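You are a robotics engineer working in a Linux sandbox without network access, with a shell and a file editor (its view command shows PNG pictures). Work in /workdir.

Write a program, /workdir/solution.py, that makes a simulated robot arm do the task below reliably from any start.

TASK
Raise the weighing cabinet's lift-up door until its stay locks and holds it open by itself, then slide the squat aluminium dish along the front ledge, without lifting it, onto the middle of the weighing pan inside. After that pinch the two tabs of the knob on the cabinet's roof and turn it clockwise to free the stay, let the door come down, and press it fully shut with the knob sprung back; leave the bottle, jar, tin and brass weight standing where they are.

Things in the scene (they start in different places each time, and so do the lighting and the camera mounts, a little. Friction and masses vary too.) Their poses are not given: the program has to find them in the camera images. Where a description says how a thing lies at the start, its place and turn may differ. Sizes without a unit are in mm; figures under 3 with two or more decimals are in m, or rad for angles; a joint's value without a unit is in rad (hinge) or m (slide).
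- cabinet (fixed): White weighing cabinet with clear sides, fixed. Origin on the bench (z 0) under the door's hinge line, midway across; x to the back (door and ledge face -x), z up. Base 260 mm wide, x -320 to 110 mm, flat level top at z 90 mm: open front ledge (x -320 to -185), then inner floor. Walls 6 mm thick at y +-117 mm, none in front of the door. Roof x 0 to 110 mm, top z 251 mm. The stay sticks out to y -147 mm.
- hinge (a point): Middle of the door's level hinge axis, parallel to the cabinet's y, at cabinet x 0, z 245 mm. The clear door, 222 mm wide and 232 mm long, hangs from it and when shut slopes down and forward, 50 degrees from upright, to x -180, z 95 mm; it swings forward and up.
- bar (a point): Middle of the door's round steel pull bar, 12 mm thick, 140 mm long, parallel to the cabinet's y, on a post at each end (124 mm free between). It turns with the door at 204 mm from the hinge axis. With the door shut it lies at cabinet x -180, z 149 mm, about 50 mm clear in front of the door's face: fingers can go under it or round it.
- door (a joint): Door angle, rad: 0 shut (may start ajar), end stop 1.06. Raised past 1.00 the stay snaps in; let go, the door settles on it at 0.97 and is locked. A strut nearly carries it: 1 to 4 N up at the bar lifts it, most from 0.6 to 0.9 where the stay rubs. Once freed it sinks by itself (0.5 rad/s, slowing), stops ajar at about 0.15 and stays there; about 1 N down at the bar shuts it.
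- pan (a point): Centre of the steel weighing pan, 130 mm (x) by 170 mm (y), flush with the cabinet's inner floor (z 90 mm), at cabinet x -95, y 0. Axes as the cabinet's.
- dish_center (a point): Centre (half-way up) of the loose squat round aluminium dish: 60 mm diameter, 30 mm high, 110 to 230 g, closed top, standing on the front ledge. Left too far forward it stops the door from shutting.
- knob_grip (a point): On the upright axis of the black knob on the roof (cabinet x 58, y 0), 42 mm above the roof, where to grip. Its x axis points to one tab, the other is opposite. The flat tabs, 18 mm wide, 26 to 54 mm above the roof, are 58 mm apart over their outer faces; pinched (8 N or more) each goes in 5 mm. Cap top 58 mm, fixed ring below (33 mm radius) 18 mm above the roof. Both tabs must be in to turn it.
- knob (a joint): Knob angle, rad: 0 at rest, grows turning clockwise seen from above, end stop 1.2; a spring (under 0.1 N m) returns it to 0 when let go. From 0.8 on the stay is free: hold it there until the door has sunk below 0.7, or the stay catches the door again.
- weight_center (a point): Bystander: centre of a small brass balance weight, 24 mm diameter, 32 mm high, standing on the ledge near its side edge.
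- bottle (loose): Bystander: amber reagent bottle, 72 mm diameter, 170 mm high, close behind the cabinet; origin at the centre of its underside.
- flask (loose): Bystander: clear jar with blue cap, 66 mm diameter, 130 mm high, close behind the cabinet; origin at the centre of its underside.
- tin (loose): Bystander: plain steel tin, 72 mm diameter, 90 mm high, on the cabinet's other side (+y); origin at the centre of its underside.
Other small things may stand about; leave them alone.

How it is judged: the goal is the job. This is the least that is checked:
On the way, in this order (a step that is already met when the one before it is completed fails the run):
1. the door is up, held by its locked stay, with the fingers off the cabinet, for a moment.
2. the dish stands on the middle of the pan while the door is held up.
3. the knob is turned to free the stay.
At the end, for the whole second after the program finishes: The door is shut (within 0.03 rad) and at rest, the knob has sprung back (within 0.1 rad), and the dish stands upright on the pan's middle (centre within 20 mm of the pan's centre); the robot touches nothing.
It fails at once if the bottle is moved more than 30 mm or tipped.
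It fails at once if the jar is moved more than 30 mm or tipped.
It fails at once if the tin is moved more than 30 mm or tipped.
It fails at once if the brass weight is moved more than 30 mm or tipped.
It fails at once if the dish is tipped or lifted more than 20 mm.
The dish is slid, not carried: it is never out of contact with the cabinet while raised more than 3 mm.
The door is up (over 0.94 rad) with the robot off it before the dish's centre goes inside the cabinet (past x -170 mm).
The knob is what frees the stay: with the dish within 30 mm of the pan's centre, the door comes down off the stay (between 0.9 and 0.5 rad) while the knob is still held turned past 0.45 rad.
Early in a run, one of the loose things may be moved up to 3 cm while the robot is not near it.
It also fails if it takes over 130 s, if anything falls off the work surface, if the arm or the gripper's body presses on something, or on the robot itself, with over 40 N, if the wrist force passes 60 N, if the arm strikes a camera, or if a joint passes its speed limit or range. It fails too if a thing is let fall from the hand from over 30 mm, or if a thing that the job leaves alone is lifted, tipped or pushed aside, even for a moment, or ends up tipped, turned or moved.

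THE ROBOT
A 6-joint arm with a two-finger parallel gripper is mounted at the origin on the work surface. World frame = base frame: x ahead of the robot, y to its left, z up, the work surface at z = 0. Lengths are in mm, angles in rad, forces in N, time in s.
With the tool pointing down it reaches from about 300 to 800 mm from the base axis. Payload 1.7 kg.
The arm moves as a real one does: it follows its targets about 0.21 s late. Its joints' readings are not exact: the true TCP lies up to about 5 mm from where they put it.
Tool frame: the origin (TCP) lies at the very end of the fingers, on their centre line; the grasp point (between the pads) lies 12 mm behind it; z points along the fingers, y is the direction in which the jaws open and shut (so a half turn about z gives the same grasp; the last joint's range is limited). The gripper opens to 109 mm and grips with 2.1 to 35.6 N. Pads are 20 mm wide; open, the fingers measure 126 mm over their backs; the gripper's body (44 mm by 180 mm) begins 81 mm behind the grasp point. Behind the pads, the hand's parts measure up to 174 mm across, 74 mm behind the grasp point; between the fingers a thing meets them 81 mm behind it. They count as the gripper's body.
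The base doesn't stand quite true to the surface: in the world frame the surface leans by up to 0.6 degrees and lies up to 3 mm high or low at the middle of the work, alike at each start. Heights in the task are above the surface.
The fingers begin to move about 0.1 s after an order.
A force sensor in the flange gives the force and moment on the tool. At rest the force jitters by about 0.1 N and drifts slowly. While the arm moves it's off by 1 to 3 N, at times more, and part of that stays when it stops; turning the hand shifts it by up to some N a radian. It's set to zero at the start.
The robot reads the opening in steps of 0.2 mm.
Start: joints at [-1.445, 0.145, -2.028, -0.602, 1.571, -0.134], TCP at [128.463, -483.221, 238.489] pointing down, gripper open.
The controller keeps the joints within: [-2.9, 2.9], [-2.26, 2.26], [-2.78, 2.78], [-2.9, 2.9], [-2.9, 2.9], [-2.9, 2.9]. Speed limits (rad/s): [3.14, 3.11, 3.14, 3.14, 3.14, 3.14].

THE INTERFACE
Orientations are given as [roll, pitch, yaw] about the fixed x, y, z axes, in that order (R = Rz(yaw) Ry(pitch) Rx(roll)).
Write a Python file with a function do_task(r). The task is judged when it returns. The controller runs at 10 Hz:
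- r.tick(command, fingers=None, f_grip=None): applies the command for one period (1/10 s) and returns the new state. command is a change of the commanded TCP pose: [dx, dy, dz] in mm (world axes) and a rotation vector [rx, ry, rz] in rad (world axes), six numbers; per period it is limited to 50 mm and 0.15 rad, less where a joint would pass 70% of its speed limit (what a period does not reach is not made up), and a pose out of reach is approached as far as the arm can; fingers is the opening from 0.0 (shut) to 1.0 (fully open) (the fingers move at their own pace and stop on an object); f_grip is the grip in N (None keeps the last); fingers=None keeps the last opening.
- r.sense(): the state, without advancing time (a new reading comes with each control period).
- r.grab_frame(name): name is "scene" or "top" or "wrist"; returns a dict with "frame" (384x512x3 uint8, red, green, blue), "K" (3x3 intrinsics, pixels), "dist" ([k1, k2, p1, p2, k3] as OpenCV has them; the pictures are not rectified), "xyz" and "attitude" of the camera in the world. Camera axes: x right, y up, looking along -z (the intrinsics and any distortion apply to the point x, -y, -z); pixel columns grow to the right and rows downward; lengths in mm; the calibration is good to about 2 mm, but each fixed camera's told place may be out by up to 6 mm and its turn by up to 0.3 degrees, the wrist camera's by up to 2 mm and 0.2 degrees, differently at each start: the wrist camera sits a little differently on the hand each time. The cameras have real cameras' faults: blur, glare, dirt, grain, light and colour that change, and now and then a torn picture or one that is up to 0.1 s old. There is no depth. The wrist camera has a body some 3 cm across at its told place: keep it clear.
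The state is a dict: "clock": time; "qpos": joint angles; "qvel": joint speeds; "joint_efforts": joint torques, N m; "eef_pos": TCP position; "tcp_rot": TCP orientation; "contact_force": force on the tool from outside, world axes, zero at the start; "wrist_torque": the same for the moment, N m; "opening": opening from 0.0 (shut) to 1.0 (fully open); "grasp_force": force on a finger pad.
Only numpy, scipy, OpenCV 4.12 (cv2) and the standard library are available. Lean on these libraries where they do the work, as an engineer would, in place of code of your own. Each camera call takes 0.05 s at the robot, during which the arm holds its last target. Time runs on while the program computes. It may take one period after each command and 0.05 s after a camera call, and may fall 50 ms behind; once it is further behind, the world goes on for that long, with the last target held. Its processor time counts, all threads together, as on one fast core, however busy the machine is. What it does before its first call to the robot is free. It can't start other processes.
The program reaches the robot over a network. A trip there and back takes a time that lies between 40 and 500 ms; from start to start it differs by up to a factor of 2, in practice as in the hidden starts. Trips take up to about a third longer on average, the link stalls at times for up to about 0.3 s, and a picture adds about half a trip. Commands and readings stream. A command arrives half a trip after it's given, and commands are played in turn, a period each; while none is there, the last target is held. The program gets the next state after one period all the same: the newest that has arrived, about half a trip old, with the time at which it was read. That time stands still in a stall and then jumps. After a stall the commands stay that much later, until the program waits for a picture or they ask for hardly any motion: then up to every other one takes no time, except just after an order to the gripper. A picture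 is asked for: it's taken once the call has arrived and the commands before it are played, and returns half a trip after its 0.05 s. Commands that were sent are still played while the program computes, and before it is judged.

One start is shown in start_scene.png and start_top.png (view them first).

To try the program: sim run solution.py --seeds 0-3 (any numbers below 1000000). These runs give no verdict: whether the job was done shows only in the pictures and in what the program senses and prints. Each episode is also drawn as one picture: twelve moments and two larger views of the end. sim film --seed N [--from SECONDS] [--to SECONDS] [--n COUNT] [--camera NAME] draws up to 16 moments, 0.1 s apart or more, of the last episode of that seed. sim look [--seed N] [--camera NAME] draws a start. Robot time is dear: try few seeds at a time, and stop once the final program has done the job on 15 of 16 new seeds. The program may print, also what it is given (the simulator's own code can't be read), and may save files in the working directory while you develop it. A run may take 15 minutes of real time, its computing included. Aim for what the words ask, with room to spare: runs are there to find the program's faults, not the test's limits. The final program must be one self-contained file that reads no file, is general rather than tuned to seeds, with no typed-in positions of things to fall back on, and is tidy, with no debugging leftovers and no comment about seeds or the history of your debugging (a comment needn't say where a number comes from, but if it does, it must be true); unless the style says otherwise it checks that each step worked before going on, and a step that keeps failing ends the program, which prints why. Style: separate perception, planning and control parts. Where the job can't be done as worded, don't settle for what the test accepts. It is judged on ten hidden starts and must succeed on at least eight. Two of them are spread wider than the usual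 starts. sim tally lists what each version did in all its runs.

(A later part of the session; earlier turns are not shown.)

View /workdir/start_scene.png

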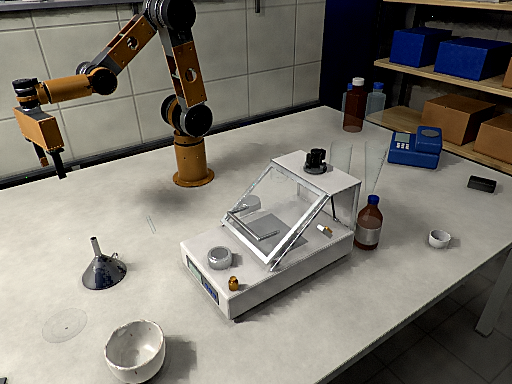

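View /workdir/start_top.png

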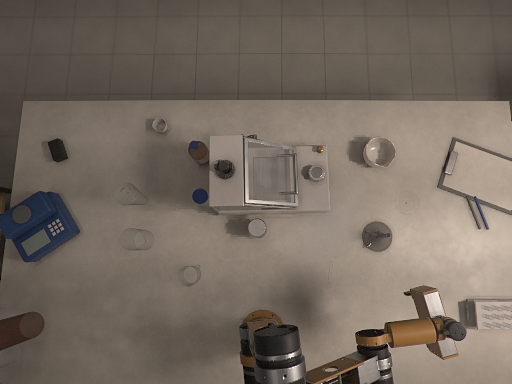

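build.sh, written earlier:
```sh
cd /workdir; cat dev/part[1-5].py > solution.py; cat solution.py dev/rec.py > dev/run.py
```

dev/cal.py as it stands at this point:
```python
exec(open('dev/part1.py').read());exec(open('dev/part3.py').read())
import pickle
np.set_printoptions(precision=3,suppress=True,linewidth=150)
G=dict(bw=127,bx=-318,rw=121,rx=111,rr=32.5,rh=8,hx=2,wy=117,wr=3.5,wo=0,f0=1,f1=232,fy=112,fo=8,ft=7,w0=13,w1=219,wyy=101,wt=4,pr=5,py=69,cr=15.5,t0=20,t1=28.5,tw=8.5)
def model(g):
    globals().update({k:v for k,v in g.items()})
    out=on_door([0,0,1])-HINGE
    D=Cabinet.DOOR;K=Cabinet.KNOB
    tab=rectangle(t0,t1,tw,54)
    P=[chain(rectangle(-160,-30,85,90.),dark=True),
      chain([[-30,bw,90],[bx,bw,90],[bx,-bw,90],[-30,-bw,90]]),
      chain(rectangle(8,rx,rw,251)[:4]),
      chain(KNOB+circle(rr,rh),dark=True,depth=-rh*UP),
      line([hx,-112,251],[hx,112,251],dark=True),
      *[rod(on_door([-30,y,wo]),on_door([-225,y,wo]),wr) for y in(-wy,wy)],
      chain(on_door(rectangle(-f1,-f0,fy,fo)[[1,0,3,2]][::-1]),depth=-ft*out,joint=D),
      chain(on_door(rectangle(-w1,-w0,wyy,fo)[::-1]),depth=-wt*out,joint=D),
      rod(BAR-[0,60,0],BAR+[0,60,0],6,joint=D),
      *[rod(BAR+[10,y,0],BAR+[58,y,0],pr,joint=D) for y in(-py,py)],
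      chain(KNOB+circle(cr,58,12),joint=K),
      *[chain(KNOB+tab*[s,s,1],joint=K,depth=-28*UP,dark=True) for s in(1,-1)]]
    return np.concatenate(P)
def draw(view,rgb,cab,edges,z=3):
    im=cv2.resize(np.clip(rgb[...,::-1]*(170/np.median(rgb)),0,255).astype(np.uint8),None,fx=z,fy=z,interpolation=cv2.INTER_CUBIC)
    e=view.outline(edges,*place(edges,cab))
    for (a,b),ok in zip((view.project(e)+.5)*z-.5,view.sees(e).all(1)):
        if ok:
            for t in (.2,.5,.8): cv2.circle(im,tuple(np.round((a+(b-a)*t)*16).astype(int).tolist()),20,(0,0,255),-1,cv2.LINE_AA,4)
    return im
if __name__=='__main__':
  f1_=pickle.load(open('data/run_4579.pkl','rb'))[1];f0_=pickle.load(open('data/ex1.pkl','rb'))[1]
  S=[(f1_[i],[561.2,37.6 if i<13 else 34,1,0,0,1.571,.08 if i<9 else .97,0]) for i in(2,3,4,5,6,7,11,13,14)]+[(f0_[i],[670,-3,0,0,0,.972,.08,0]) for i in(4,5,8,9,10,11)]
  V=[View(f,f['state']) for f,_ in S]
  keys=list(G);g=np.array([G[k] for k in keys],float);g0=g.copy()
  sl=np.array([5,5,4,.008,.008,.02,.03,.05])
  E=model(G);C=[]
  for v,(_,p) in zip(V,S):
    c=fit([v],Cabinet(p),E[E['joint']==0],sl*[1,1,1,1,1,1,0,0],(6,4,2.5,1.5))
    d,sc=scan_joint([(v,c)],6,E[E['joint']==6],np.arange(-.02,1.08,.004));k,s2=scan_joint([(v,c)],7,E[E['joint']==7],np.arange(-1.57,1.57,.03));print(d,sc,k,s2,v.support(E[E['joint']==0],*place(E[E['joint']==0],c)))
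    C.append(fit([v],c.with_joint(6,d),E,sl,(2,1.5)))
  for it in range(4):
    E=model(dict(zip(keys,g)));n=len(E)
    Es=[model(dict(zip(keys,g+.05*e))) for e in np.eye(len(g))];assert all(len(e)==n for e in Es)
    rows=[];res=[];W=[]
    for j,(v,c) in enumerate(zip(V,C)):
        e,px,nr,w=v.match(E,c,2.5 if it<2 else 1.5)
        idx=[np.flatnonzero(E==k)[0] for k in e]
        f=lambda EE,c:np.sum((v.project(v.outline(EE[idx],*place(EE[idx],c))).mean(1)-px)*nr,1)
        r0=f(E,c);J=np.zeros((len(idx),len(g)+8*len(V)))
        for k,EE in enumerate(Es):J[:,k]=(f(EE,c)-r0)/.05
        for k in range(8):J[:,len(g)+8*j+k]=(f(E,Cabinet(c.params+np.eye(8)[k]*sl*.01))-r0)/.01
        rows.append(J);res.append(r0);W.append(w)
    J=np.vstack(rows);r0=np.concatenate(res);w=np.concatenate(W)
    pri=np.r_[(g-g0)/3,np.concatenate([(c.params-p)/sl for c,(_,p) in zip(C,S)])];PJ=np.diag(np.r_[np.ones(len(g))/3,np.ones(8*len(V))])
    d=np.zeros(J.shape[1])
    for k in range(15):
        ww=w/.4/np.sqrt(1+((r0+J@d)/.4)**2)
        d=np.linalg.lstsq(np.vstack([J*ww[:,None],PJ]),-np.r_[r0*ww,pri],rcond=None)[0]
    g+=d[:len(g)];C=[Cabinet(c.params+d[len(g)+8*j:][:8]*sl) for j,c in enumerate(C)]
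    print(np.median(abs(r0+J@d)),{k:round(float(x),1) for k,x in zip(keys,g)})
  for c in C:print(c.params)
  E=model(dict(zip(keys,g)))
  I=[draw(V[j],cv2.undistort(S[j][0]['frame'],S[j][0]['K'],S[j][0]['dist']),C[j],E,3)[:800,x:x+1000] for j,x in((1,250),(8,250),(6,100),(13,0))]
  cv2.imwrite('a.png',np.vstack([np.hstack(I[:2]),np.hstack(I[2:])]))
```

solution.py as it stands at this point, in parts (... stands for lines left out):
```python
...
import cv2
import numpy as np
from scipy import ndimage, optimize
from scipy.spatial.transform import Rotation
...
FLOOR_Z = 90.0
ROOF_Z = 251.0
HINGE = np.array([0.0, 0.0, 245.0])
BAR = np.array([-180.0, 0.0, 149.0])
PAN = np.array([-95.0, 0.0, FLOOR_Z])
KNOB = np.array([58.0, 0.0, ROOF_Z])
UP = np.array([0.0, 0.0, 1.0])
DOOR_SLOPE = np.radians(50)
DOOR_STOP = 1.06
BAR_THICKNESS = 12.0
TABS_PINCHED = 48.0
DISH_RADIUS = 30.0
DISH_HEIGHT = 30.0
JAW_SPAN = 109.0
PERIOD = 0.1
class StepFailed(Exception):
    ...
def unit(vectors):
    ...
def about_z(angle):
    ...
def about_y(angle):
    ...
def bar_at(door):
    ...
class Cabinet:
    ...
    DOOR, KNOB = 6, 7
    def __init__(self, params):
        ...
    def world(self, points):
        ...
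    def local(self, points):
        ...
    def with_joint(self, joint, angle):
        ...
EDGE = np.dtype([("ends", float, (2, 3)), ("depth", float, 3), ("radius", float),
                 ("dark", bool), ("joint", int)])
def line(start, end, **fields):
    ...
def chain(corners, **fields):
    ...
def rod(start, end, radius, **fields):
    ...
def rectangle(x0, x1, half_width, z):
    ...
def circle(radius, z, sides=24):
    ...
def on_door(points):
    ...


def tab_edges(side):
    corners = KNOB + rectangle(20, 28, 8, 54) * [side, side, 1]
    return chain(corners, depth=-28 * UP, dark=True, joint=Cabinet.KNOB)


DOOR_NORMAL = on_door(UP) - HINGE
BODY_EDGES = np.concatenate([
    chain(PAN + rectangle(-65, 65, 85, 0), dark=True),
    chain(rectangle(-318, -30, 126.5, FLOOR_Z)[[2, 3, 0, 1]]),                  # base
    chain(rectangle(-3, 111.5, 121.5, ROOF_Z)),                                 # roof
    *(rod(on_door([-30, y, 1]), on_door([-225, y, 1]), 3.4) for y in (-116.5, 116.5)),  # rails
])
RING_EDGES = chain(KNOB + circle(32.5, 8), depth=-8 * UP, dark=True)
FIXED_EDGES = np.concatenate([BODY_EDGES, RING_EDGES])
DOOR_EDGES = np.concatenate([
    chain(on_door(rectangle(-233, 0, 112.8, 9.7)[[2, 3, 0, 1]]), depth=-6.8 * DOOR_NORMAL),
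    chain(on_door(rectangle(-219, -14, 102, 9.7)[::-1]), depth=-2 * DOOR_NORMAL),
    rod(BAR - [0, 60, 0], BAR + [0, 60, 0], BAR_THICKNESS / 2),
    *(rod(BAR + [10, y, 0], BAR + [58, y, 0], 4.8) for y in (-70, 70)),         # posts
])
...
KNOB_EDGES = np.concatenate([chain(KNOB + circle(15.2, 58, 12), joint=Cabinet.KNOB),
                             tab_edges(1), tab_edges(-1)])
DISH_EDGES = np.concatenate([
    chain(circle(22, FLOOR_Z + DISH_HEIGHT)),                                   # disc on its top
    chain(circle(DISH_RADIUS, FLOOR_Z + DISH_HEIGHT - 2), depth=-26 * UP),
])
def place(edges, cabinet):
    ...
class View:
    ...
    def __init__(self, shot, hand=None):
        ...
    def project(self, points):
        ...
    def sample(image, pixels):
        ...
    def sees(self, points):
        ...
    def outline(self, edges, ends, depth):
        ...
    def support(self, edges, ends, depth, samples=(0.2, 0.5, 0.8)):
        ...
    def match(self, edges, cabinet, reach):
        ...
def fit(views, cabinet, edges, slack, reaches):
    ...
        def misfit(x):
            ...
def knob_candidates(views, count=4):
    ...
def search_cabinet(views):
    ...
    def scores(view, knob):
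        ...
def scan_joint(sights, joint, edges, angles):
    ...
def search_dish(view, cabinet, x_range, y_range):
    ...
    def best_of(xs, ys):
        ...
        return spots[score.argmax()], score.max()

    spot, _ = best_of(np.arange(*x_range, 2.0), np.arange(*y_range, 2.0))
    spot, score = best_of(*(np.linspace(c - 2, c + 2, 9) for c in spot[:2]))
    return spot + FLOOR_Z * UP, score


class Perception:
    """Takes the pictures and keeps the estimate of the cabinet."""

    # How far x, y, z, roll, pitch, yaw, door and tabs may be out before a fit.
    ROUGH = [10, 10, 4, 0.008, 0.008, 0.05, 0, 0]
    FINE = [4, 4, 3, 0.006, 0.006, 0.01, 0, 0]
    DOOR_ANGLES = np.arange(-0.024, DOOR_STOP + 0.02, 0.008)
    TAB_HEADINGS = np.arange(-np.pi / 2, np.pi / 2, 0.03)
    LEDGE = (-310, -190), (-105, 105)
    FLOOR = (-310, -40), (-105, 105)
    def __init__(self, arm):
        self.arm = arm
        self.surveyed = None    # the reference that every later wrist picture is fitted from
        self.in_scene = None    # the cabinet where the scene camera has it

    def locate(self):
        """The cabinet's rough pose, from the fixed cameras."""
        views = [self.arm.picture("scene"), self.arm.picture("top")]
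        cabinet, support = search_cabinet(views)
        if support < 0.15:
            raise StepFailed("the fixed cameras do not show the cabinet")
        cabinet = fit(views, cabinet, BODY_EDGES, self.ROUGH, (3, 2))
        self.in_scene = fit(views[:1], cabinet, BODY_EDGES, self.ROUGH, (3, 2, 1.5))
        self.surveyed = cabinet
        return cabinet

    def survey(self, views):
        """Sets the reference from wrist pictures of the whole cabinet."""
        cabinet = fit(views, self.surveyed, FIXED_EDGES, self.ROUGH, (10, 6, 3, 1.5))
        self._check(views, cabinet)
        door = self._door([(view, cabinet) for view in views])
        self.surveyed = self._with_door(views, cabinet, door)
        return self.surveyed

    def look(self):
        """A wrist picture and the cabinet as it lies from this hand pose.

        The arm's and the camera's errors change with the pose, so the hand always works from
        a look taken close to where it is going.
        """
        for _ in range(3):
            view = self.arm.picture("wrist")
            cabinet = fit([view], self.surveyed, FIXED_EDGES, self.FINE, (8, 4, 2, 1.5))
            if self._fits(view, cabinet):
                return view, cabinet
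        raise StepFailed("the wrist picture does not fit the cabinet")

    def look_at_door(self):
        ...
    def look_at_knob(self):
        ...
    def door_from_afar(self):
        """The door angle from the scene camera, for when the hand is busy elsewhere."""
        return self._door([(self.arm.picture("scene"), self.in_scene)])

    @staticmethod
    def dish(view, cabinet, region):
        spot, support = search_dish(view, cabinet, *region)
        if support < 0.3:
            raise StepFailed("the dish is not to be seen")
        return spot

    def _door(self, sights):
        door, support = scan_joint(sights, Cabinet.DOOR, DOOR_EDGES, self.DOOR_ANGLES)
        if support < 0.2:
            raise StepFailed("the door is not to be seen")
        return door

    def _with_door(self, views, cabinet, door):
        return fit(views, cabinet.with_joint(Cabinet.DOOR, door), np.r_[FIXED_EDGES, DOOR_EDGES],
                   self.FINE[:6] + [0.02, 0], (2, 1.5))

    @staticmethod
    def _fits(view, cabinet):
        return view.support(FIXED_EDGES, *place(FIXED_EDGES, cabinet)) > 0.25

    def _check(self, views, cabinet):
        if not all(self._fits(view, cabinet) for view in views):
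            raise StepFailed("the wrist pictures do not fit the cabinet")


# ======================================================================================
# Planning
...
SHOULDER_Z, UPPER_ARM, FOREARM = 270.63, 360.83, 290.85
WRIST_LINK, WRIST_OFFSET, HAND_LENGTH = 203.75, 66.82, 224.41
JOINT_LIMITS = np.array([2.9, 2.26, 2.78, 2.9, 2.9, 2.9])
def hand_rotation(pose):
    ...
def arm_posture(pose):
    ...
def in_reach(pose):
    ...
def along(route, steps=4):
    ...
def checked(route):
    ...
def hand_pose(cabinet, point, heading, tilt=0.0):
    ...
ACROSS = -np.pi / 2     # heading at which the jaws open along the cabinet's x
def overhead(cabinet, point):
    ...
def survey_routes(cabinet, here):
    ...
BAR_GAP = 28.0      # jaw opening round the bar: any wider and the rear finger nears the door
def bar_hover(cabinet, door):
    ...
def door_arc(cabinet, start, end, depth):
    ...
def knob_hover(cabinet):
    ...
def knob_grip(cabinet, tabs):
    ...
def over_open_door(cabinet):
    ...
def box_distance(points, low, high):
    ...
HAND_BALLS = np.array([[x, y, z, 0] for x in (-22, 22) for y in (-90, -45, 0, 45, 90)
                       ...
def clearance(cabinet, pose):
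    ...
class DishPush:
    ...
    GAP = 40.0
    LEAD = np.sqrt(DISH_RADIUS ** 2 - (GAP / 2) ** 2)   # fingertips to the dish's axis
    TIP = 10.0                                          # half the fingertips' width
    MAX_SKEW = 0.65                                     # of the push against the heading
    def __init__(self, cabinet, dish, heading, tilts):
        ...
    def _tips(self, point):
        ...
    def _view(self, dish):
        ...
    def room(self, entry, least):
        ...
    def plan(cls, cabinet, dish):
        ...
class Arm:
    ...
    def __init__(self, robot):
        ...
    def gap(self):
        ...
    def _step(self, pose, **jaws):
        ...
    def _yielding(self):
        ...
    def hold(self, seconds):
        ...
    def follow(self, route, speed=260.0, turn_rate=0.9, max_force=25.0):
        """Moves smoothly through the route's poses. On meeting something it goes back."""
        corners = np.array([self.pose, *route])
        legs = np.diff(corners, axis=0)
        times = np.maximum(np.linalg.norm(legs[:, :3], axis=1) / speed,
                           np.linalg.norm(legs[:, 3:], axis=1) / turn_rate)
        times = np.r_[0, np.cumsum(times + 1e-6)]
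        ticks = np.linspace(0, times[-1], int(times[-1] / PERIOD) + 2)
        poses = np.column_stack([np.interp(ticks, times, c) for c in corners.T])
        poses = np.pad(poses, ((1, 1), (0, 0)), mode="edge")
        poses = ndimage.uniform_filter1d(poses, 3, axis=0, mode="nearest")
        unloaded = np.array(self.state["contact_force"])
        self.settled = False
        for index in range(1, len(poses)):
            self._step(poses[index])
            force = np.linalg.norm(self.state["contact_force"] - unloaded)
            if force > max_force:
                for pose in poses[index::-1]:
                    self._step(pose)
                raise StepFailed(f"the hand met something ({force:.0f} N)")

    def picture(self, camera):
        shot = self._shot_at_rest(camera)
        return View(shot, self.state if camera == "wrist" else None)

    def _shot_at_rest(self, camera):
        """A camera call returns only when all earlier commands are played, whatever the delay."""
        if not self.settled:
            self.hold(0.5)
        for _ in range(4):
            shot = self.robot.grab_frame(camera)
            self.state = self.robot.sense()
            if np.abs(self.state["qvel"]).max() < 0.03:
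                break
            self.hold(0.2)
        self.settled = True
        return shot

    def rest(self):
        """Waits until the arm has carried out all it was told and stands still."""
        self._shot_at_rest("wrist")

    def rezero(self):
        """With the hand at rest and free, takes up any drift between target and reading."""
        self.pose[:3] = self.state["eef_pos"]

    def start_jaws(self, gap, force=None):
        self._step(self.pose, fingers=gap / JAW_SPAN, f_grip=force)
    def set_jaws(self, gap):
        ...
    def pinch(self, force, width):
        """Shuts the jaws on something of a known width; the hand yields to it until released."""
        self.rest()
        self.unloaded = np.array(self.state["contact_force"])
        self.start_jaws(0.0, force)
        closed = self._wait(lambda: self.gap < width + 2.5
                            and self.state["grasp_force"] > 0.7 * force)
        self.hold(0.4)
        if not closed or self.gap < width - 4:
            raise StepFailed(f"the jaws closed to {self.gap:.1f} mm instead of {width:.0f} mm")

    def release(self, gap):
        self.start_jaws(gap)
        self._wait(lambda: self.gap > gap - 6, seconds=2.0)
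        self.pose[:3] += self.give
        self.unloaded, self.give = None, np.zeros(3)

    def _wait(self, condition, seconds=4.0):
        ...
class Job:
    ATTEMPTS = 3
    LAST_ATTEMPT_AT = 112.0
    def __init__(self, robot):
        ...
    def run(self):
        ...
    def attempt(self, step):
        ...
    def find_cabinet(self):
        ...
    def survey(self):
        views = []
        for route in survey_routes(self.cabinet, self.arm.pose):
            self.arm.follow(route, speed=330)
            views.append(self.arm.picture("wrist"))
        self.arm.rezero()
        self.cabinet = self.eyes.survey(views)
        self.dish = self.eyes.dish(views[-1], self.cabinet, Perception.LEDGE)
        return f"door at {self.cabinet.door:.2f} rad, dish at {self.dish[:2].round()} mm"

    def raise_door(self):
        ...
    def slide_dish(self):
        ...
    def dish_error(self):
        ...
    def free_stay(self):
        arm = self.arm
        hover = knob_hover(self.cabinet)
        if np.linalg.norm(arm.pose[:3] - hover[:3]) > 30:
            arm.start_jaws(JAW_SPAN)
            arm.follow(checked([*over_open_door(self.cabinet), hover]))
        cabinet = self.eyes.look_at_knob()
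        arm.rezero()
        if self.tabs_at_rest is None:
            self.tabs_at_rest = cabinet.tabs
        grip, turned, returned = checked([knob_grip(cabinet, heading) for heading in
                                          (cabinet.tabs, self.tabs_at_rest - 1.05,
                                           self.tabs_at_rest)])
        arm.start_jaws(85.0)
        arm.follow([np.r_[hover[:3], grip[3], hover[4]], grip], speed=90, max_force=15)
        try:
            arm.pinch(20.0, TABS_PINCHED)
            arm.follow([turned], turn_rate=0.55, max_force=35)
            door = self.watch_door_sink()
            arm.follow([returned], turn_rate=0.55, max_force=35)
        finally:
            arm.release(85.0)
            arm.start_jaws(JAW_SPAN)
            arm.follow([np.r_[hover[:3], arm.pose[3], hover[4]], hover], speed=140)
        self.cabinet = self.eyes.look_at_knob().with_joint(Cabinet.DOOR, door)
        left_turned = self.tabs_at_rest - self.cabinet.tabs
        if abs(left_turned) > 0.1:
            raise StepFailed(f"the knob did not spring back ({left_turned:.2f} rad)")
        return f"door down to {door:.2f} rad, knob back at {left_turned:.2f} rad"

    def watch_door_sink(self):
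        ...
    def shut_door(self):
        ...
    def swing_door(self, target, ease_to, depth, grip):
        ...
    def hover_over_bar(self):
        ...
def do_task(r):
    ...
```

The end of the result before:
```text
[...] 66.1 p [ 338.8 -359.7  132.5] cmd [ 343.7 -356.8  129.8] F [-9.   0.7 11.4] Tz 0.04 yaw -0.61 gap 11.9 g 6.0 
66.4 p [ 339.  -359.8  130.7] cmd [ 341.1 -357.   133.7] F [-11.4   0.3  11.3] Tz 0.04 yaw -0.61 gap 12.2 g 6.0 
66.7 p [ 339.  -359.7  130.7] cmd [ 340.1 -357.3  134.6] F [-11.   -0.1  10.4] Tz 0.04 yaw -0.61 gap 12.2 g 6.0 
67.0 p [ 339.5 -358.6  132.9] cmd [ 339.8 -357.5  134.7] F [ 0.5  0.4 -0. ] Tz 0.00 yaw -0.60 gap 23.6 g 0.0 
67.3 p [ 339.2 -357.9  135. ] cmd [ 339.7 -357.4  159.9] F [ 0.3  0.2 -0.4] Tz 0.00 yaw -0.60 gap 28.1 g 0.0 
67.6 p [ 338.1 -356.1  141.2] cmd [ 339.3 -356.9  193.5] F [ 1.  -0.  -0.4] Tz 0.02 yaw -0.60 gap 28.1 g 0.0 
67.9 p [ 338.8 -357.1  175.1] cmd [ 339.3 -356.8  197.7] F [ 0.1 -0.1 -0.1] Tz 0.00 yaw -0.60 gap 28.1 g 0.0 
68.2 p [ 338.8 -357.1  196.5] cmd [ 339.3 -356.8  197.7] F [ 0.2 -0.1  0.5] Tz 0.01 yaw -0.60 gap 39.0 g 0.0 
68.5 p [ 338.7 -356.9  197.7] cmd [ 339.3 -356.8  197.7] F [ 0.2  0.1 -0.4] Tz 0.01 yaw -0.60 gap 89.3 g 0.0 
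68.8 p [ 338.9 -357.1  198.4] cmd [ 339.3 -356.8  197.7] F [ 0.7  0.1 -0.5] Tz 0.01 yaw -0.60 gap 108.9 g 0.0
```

```bash
cd /workdir; cat > dev/t8.py <<'E'
exec(open('solution.py').read())
import pickle,glob
np.set_printoptions(precision=2,suppress=True,linewidth=170)
rows=[]
for n in ['run_4579','run_4758','run_1559','run_2324','run_9768']:
    log,fr=pickle.load(open(f'data/{n}.pkl','rb'))
    f=fr[3];s=f['state'];v=View(f,s);T=Rotation.from_euler('xyz',s['tcp_rot'])
    print(n,T.inv().apply(f['xyz']-s['eef_pos']),s['opening']*109)
    im=cv2.undistort(f['frame'],f['K'],f['dist'])[...,::-1];im=np.clip(im*(190/np.median(im)),0,255).astype(np.uint8)
    z=6;im=cv2.resize(im,None,fx=z,fy=z,interpolation=cv2.INTER_CUBIC)
    for sg in(1,-1):
      for p in([10,54.5,0],[-10,54.5,0],[10,63,0],[10,54.5,-24],[-10,54.5,-24]):
        c=(v.project(s['eef_pos']+T.apply(np.array(p)*[1,sg,1]))+.5)*z-.5;cv2.circle(im,tuple(c.round().astype(int).tolist()),3,(0,255,0),-1)
    rows.append(np.vstack([im[215*z:300*z,150*z:215*z],im[215*z:300*z,380*z:445*z]]))
cv2.imwrite('a.png',np.hstack(rows))
E
python3 dev/t8.py
```

View /workdir/a.png

```text
run_4579 [  69.11  -19.6  -162.62] 109.02004044861188
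run_4758 [  69.11  -20.31 -162.62] 109.02004044861188
run_1559 [  69.1   -20.25 -162.54] 109.02004044861188
run_2324 [  69.02  -20.29 -163.11] 109.02004044861188
run_9768 [  69.08  -20.38 -162.31] 109.02004044861188
```

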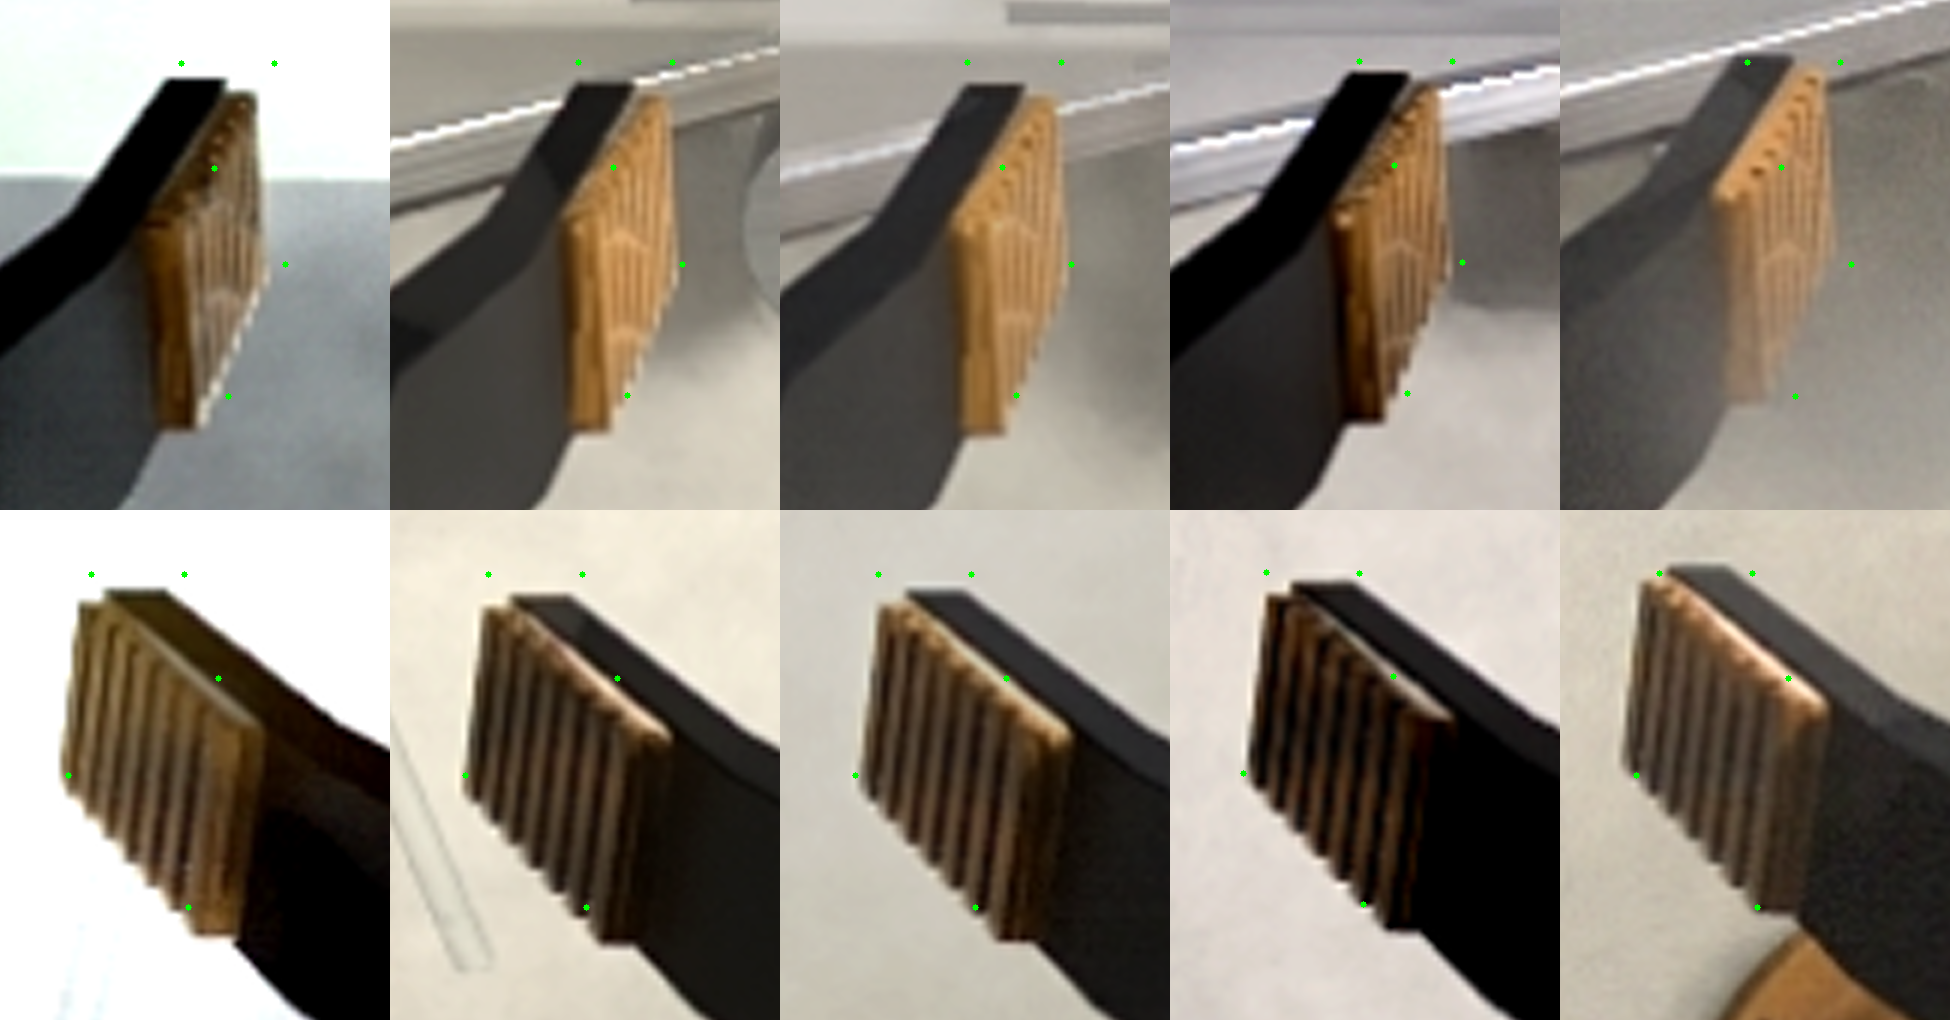

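```bash
cd /workdir; python3 - <<'E'
def sub(f,a,b):
    s=open(f).read();assert a in s,a;open(f,'w').write(s.replace(a,b))
p='dev/part2.py'
s=open(p).read()
s=s.replace('''DOOR_NORMAL =''','''def finger_edges(side):
    """One fingertip of the fully open hand, in the tool frame: its black back and its pad's end."""
    back = np.array([[10, 63, -26], [10, 63, -13], [10, 63, 0], [10, 57.5, 0]])
    pad = np.array([[8, JAW_SPAN / 2, 0], [-8, JAW_SPAN / 2, 0]])
    return np.r_[chain(back[::side] * [1, side, 1], dark=True), chain(pad * [1, side, 1])]


DOOR_NORMAL =''').rstrip()+"\nFINGER_EDGES = np.r_[finger_edges(1), finger_edges(-1)]\n\n"
open(p,'w').write(s)
p='dev/part3.py'
sub(p,'''class Perception:''','''def mount_error(shots):
    """How far the open fingertips appear from where they should, in the tool frame."""
    steps = np.arange(-4, 4.01, 0.25)
    shifts = np.array([[x, y, 0.0] for x in steps for y in steps])
    score = 0
    for shot, hand in shots:
        tool = Rotation.from_euler("xyz", hand["tcp_rot"]).as_matrix()
        ends = hand["eef_pos"] + (FINGER_EDGES["ends"] + shifts[:, None, None]) @ tool.T
        score += View(shot).support(FINGER_EDGES, ends, FINGER_EDGES["depth"]) / len(shots)
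    near_best = score > score.max() - 0.03
    return shifts[near_best].mean(axis=0) if score.max() > 0.4 else np.zeros(3)


class Perception:''')
sub(p,'''        self.in_scene = None    # the cabinet where the scene camera has it
''','''        self.in_scene = None    # the cabinet where the scene camera has it
        self.mount = np.zeros(3)
''')
sub(p,'''views = [self.arm.picture("scene"), self.arm.picture("top")]''','''views = [View(self.arm.picture(camera)[0]) for camera in ("scene", "top")]''')
sub(p,'''    def survey(self, views):
        """Sets the reference from wrist pictures of the whole cabinet."""
        cabinet = fit(views, self.surveyed, FIXED_EDGES, self.ROUGH, (10, 6, 3, 1.5))
        self._check(views, cabinet)
        door = self._door([(view, cabinet) for view in views])
        self.surveyed = self._with_door(views, cabinet, door)
        return self.surveyed
''','''    def survey(self, shots):
        """The cabinet and the dish, from wrist pictures of all of it taken with the hand open."""
        self.mount = mount_error(shots)
        views = [self._wrist_view(*shot) for shot in shots]
        cabinet = fit(views, self.surveyed, FIXED_EDGES, self.ROUGH, (10, 6, 3, 1.5))
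        if not all(self._fits(view, cabinet) for view in views):
            raise StepFailed("the wrist pictures do not fit the cabinet")
        door = self._door([(view, cabinet) for view in views])
        self.surveyed = self._with_door(views, cabinet, door)
        return self.surveyed, self.dish(views[-1], self.surveyed, self.LEDGE)
''')
sub(p,'view = self.arm.picture("wrist")','view = self._wrist_view(*self.arm.picture("wrist"))')
sub(p,'[(self.arm.picture("scene"), self.in_scene)]','[(View(self.arm.picture("scene")[0]), self.in_scene)]')
s=open(p).read();s=s[:s.index("\n    def _check(")]+"\n"
s=s.replace('''    def _door(self''','''    def _wrist_view(self, shot, hand):
        error = Rotation.from_euler("xyz", hand["tcp_rot"]).apply(self.mount)
        return View(dict(shot, xyz=shot["xyz"] - error), hand)

    def _door(self''')
open(p,'w').write(s)
p='dev/part5.py'
s=open(p).read()
a=s.index('    def picture(');b=s.index('    def rezero(')
s=s[:a]+'''    def picture(self, camera):
        """A frame taken with the arm at rest, and the robot's state that goes with it."""
        if not self.settled:
            self.hold(0.6)
        for _ in range(4):
            shot = self.robot.grab_frame(camera)
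            self.state = self.robot.sense()
            if np.abs(self.state["qvel"]).max() < 0.02:
                break
            self.hold(0.2)
        self.settled = True
        return shot, self.state

    def rest(self):
        """Waits for the arm: a camera call returns only when all earlier commands are played."""
        self.picture("wrist")

'''+s[b:]
s=s.replace('''        unloaded = np.array(self.state["contact_force"])
        self.settled''','''        unloaded = self.state["contact_force"] if self.unloaded is None else self.unloaded
        self.settled''')
s=s.replace('''    def release(self''','''    def relax(self, force):
        """Lets the hand yield until it is centred on what it holds, then grips with force."""
        self._wait(lambda: np.linalg.norm(self.state["contact_force"] - self.unloaded) < 7, 2.5)
        self.start_jaws(0.0, force)
        self.hold(0.4)

    def release(self''')
s=s.replace("            arm.pinch(20.0, TABS_PINCHED)\n","            arm.pinch(12.0, TABS_PINCHED)\n            arm.relax(18.0)\n")
s=s.replace('''        views = []
        for route in survey_routes(self.cabinet, self.arm.pose):
            self.arm.follow(route, speed=330)
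            views.append(self.arm.picture("wrist"))
        self.arm.rezero()
        self.cabinet = self.eyes.survey(views)
        self.dish = self.eyes.dish(views[-1], self.cabinet, Perception.LEDGE)
''','''        shots = []
        for route in survey_routes(self.cabinet, self.arm.pose):
            self.arm.follow(route, speed=330)
            shots.append(self.arm.picture("wrist"))
        self.arm.rezero()
        self.cabinet, self.dish = self.eyes.survey(shots)
''')
open(p,'w').write(s)
E
sh dev/build.sh
cat > dev/replay.py <<'E'
exec(open('solution.py').read())
import pickle,glob,sys,time
np.set_printoptions(precision=3,suppress=True,linewidth=190)
class Fake:
    def picture(s,c):
        f=s.next[c] if isinstance(s.next,dict) and c in s.next else s.next
        return f,f['state']
for n in sys.argv[1:]:
    log,fr=pickle.load(open(n,'rb'));A=Fake();P=Perception(A)
    A.next={f['name']:f for f in fr[:2]};c=P.locate();A.next=A.next['scene'];ds=P.door_from_afar()
    c,d=P.survey([(f,f['state']) for f in fr[2:4]])
    print(n,'mount',P.mount,'scene door %.3f'%ds,c.params,d)
    for i,f in list(enumerate(fr))[2:]:
        A.next=f
        try:
          if f['name']=='scene':print('  ',i,'scene',scan_joint([(View(f),P.in_scene)],6,DOOR_EDGES,P.DOOR_ANGLES));continue
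          p=c.local(f['state']['eef_pos'])
          if p[2]<190 and abs(f['state']['tcp_rot'][1])<.1 or (p[0]>0 and p[2]<300):continue
          v,k=P.look();o=f"{i} {f['state']['clock']:.0f}s at {p.round()} fit {v.support(FIXED_EDGES,*place(FIXED_EDGES,k)):.2f} "
          if abs(f['state']['tcp_rot'][1])>.3 and p[2]<260 and p[0]<-250: o+=f"dish {search_dish(v,k,*P.FLOOR)} {k.params-c.params}"
          elif p[0]>0:o+=f"knob {scan_joint([(v,k)],7,KNOB_EDGES,P.TAB_HEADINGS)[1]:.2f} {P.look_at_knob().tabs:.3f} {P.look_at_knob().world(KNOB)-c.world(KNOB)}"
          else:
            a,s=scan_joint([(v,k)],6,DOOR_EDGES,P.DOOR_ANGLES);k=P.look_at_door();o+=f"door {a:.3f} {s:.2f} -> {k.door:.3f} {(k.params-c.params)[:6]}"
          print('  ',o)
        except StepFailed as e:print('  ',i,e)
E
python3 dev/replay.py data/run_{4758,1559,2324,9768}.pkl
```

```text
data/run_4758.pkl mount [-2.     0.125  0.   ] scene door 0.032 [646.899 -69.635   2.547  -0.012   0.      1.009   0.041   0.   ] [-272.   72.   90.]
   2 4s at [-53.  54. 405.] fit 0.58 door 0.040 0.58 -> 0.040 [ 0.479 -0.188  0.581 -0.003 -0.001 -0.003]
   3 6s at [-183.   46.  364.] fit 0.61 door 0.048 0.66 -> 0.049 [-0.67   0.026 -1.969  0.002  0.008  0.003]
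   4 8s at [-184.    2.  212.] fit 0.49 door 0.048 0.67 -> 0.046 [-1.934  0.868 -0.55   0.013  0.006  0.011]
   5 19s at [-175.   -3.  401.] fit 0.62 door 0.976 0.78 -> 0.976 [-0.127  0.253 -0.31   0.003  0.001  0.003]
   6 23s at [-345.   83.  169.] fit 0.67 dish (array([-273.5,   68. ,   90. ]), np.float64(0.6112376616243312)) [-0.261  0.229 -0.919 -0.002  0.008 -0.011  0.     0.   ]
   7 31s at [-346.   83.  168.] fit 0.65 dish (array([-100.,    1.,   90.]), np.float64(0.6026073402126886)) [-0.35   0.283 -0.904  0.     0.007 -0.011  0.     0.   ]
   8 36s at [ 59.   0. 328.] fit 0.39 knob 0.57 0.003 [-0.331  1.125 -1.341]
   9 scene (np.float64(0.16), np.float64(0.6140260349643096))
   10 45s at [ 59.  -0. 328.] fit 0.41 knob 0.58 0.002 [-0.359  1.189 -1.745]
   11 48s at [-193.    1.  234.] fit 0.50 door 0.128 0.70 -> 0.139 [-0.533  0.453 -0.177  0.002  0.001  0.003]
   12 49s at [-193.    1.  234.] fit 0.50 door 0.136 0.76 -> 0.143 [-0.045  0.871 -0.799  0.002 -0.001  0.001]
   13 60s at [-191.    2.  229.] fit 0.54 door 0.008 0.79 -> 0.017 [ 0.234  0.8   -2.239  0.     0.004  0.   ]
   14 61s at [-181.    2.  207.] fit 0.50 door 0.032 0.73 -> 0.026 [ 0.092  1.045 -0.632 -0.002 -0.005  0.001]
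   15 68s at [-179.    2.  198.] fit 0.60 door 0.008 0.64 -> 0.010 [-1.909  1.161 -0.397  0.017  0.005  0.011]
data/run_1559.pkl mount [-1.625  0.429  0.   ] scene door 0.088 [671.575  -4.023   3.304  -0.009  -0.002   0.966   0.082   0.   ] [-267.5   11.    90. ]
   2 4s at [-55.  49. 404.] fit 0.58 door 0.080 0.57 -> 0.081 [ 0.795 -0.432  0.88  -0.004 -0.002 -0.003]
   3 6s at [-184.   39.  364.] fit 0.59 door 0.088 0.66 -> 0.087 [-0.186  0.082 -1.44   0.001  0.004  0.001]
   4 8s at [-188.    1.  220.] fit 0.49 door 0.080 0.73 -> 0.085 [ 0.123  0.178 -1.249 -0.003 -0.002  0.   ]
   6 21s at [-178.    2.  401.] fit 0.58 door 0.984 0.76 -> 0.977 [ 0.325  0.051  0.29  -0.    -0.001 -0.   ]
   7 24s at [-341.   12.  169.] fit 0.77 dish (array([-266.5,   11.5,   90. ]), np.float64(0.6090296939997057)) [-2.646  0.745 -2.599  0.003  0.009  0.006  0.     0.   ]
   8 32s at [-340.   11.  166.] fit 0.78 dish (array([-99. ,   1.5,  90. ]), np.float64(0.7922118563311886)) [-2.786  0.803 -2.128  0.005  0.005  0.005  0.     0.   ]
   9 36s at [ 57.   1. 328.] fit 0.44 knob 0.57 0.007 [-0.555  0.457 -2.139]
   11 46s at [ 58.   1. 327.] fit 0.37 knob 0.47 0.010 [-0.839  0.666 -3.032]
   13 scene (np.float64(0.16), np.float64(0.5864439920176037))
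   14 57s at [ 57.   1. 328.] fit 0.38 knob 0.54 0.008 [-0.368  0.271 -1.767]
   15 59s at [-194.    1.  234.] fit 0.52 door 0.152 0.70 -> 0.153 [-0.289  0.556  0.246 -0.002 -0.011  0.003]
   17 67s at [-182.    2.  198.] fit 0.45 door 0.008 0.73 -> 0.005 [ 0.137 -0.011 -0.499 -0.001 -0.002 -0.002]
data/run_2324.pkl mount [-0.809 -0.059  0.   ] scene door 0.096 [653.347 -93.876   5.02   -0.006  -0.005   1.333   0.098   0.   ] [-256.5   40.    90. ]
   2 4s at [-55.  56. 399.] fit 0.61 door 0.112 0.71 -> 0.114 [-0.096  0.086 -0.629  0.     0.001 -0.   ]
   3 6s at [-185.   46.  359.] fit 0.61 door 0.088 0.81 -> 0.095 [ 0.006 -0.248  0.171  0.     0.     0.   ]
   4 8s at [-189.    1.  223.] fit 0.59 door 0.112 0.77 -> 0.107 [ 0.284 -0.619 -1.773 -0.012  0.004  0.004]
   6 21s at [-177.    3.  401.] fit 0.55 door 0.992 0.76 -> 0.993 [ 0.36  -0.741 -1.344 -0.002  0.007 -0.001]
   7 25s at [-326.   62.  170.] fit 0.72 dish (array([-256. ,   37.5,   90. ]), np.float64(0.7114329934853673)) [-1.043  0.017 -2.737  0.001  0.007 -0.004  0.     0.   ]
   8 32s at [-326.   62.  167.] fit 0.72 dish (array([-98.,   2.,  90.]), np.float64(0.6726202426690128)) [-0.986 -0.019 -2.324 -0.001  0.007 -0.005  0.     0.   ]
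   9 37s at [ 59.   1. 327.] fit 0.42 knob 0.45 -0.006 [-0.103  1.338 -3.126]
   11 scene (np.float64(0.14400000000000002), np.float64(0.5978942161436893))
   12 48s at [ 60.   1. 327.] fit 0.39 knob 0.53 -0.000 [-0.141  1.232 -3.004]
   13 51s at [-191.    0.  231.] fit 0.56 door 0.128 0.75 -> 0.123 [ 0.437 -0.426 -0.435 -0.003 -0.001  0.002]
   14 52s at [-191.    0.  231.] fit 0.58 door 0.144 0.79 -> 0.147 [ 0.292 -0.857 -2.331 -0.008  0.009  0.005]
   15 52s at [-191.    0.  231.] fit 0.58 door 0.144 0.79 -> 0.147 [ 0.404 -0.883 -2.499 -0.008  0.009  0.004]
   17 61s at [-181.    1.  199.] fit 0.68 door 0.008 0.74 -> 0.011 [-0.901 -1.021 -2.048  0.009  0.013  0.007]
data/run_9768.pkl mount [ 0.45 -0.75  0.  ] scene door 0.032 [591.887 219.505  -1.069  -0.015   0.001   0.972   0.018   0.   ] [-248.  -22.   90.]
   2 5s at [-54.  60. 404.] fit 0.53 door 0.040 0.48 -> 0.035 [ 0.501  0.029  0.69  -0.002 -0.003 -0.002]
   3 6s at [-183.   53.  362.] fit 0.54 door 0.032 0.54 -> 0.037 [ 0.188 -0.821 -1.897 -0.002  0.008  0.005]
   4 9s at [-182.   -1.  208.] fit 0.54 door 0.040 0.55 -> 0.031 [-1.809  0.91   2.322  0.012 -0.012  0.013]
   6 22s at [-176.   -5.  403.] fit 0.57 door 0.992 0.72 -> 0.979 [-0.2    0.046  0.637  0.003 -0.002  0.002]
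   7 26s at [-321.  -38.  169.] fit 0.79 dish (array([-245.5,  -21.5,   90. ]), np.float64(0.571966812901345)) [-1.721  3.03   0.282  0.004 -0.004  0.005  0.     0.   ]
   8 33s at [-321.  -34.  167.] fit 0.77 dish (array([-96.5,   2. ,  90. ]), np.float64(0.7078280067135473)) [-1.707  2.878  0.447  0.005 -0.005  0.005  0.     0.   ]
   9 38s at [ 58.   3. 332.] fit 0.45 knob 0.50 0.010 [-0.926  0.601 -1.264]
   11 scene (np.float64(0.18400000000000002), np.float64(0.5713852539229629))
   12 49s at [ 59.   3. 331.] fit 0.38 knob 0.33 0.013 [-1.     1.07  -2.659]
   13 52s at [-193.    1.  238.] fit 0.56 door 0.152 0.68 -> 0.145 [-0.508  0.33  -0.676 -0.002 -0.001  0.005]
   14 52s at [-193.    1.  238.] fit 0.58 door 0.152 0.64 -> 0.144 [-0.422  0.318 -0.436 -0.004 -0.002  0.005]
   16 61s at [-181.   -1.  199.] fit 0.53 door 0.008 0.64 -> 0.011 [-1.141  0.682 -1.169  0.002  0.004  0.004]
   17 61s at [-181.   -1.  199.] fit 0.51 door 0.032 0.61 -> 0.025 [-0.578  0.812  1.821 -0.002 -0.014 -0.   ]
   19 69s at [-181.    1.  199.] fit 0.57 door 0.008 0.65 -> 0.009 [-0.807  0.408 -1.101 -0.002  0.003  0.006]
```

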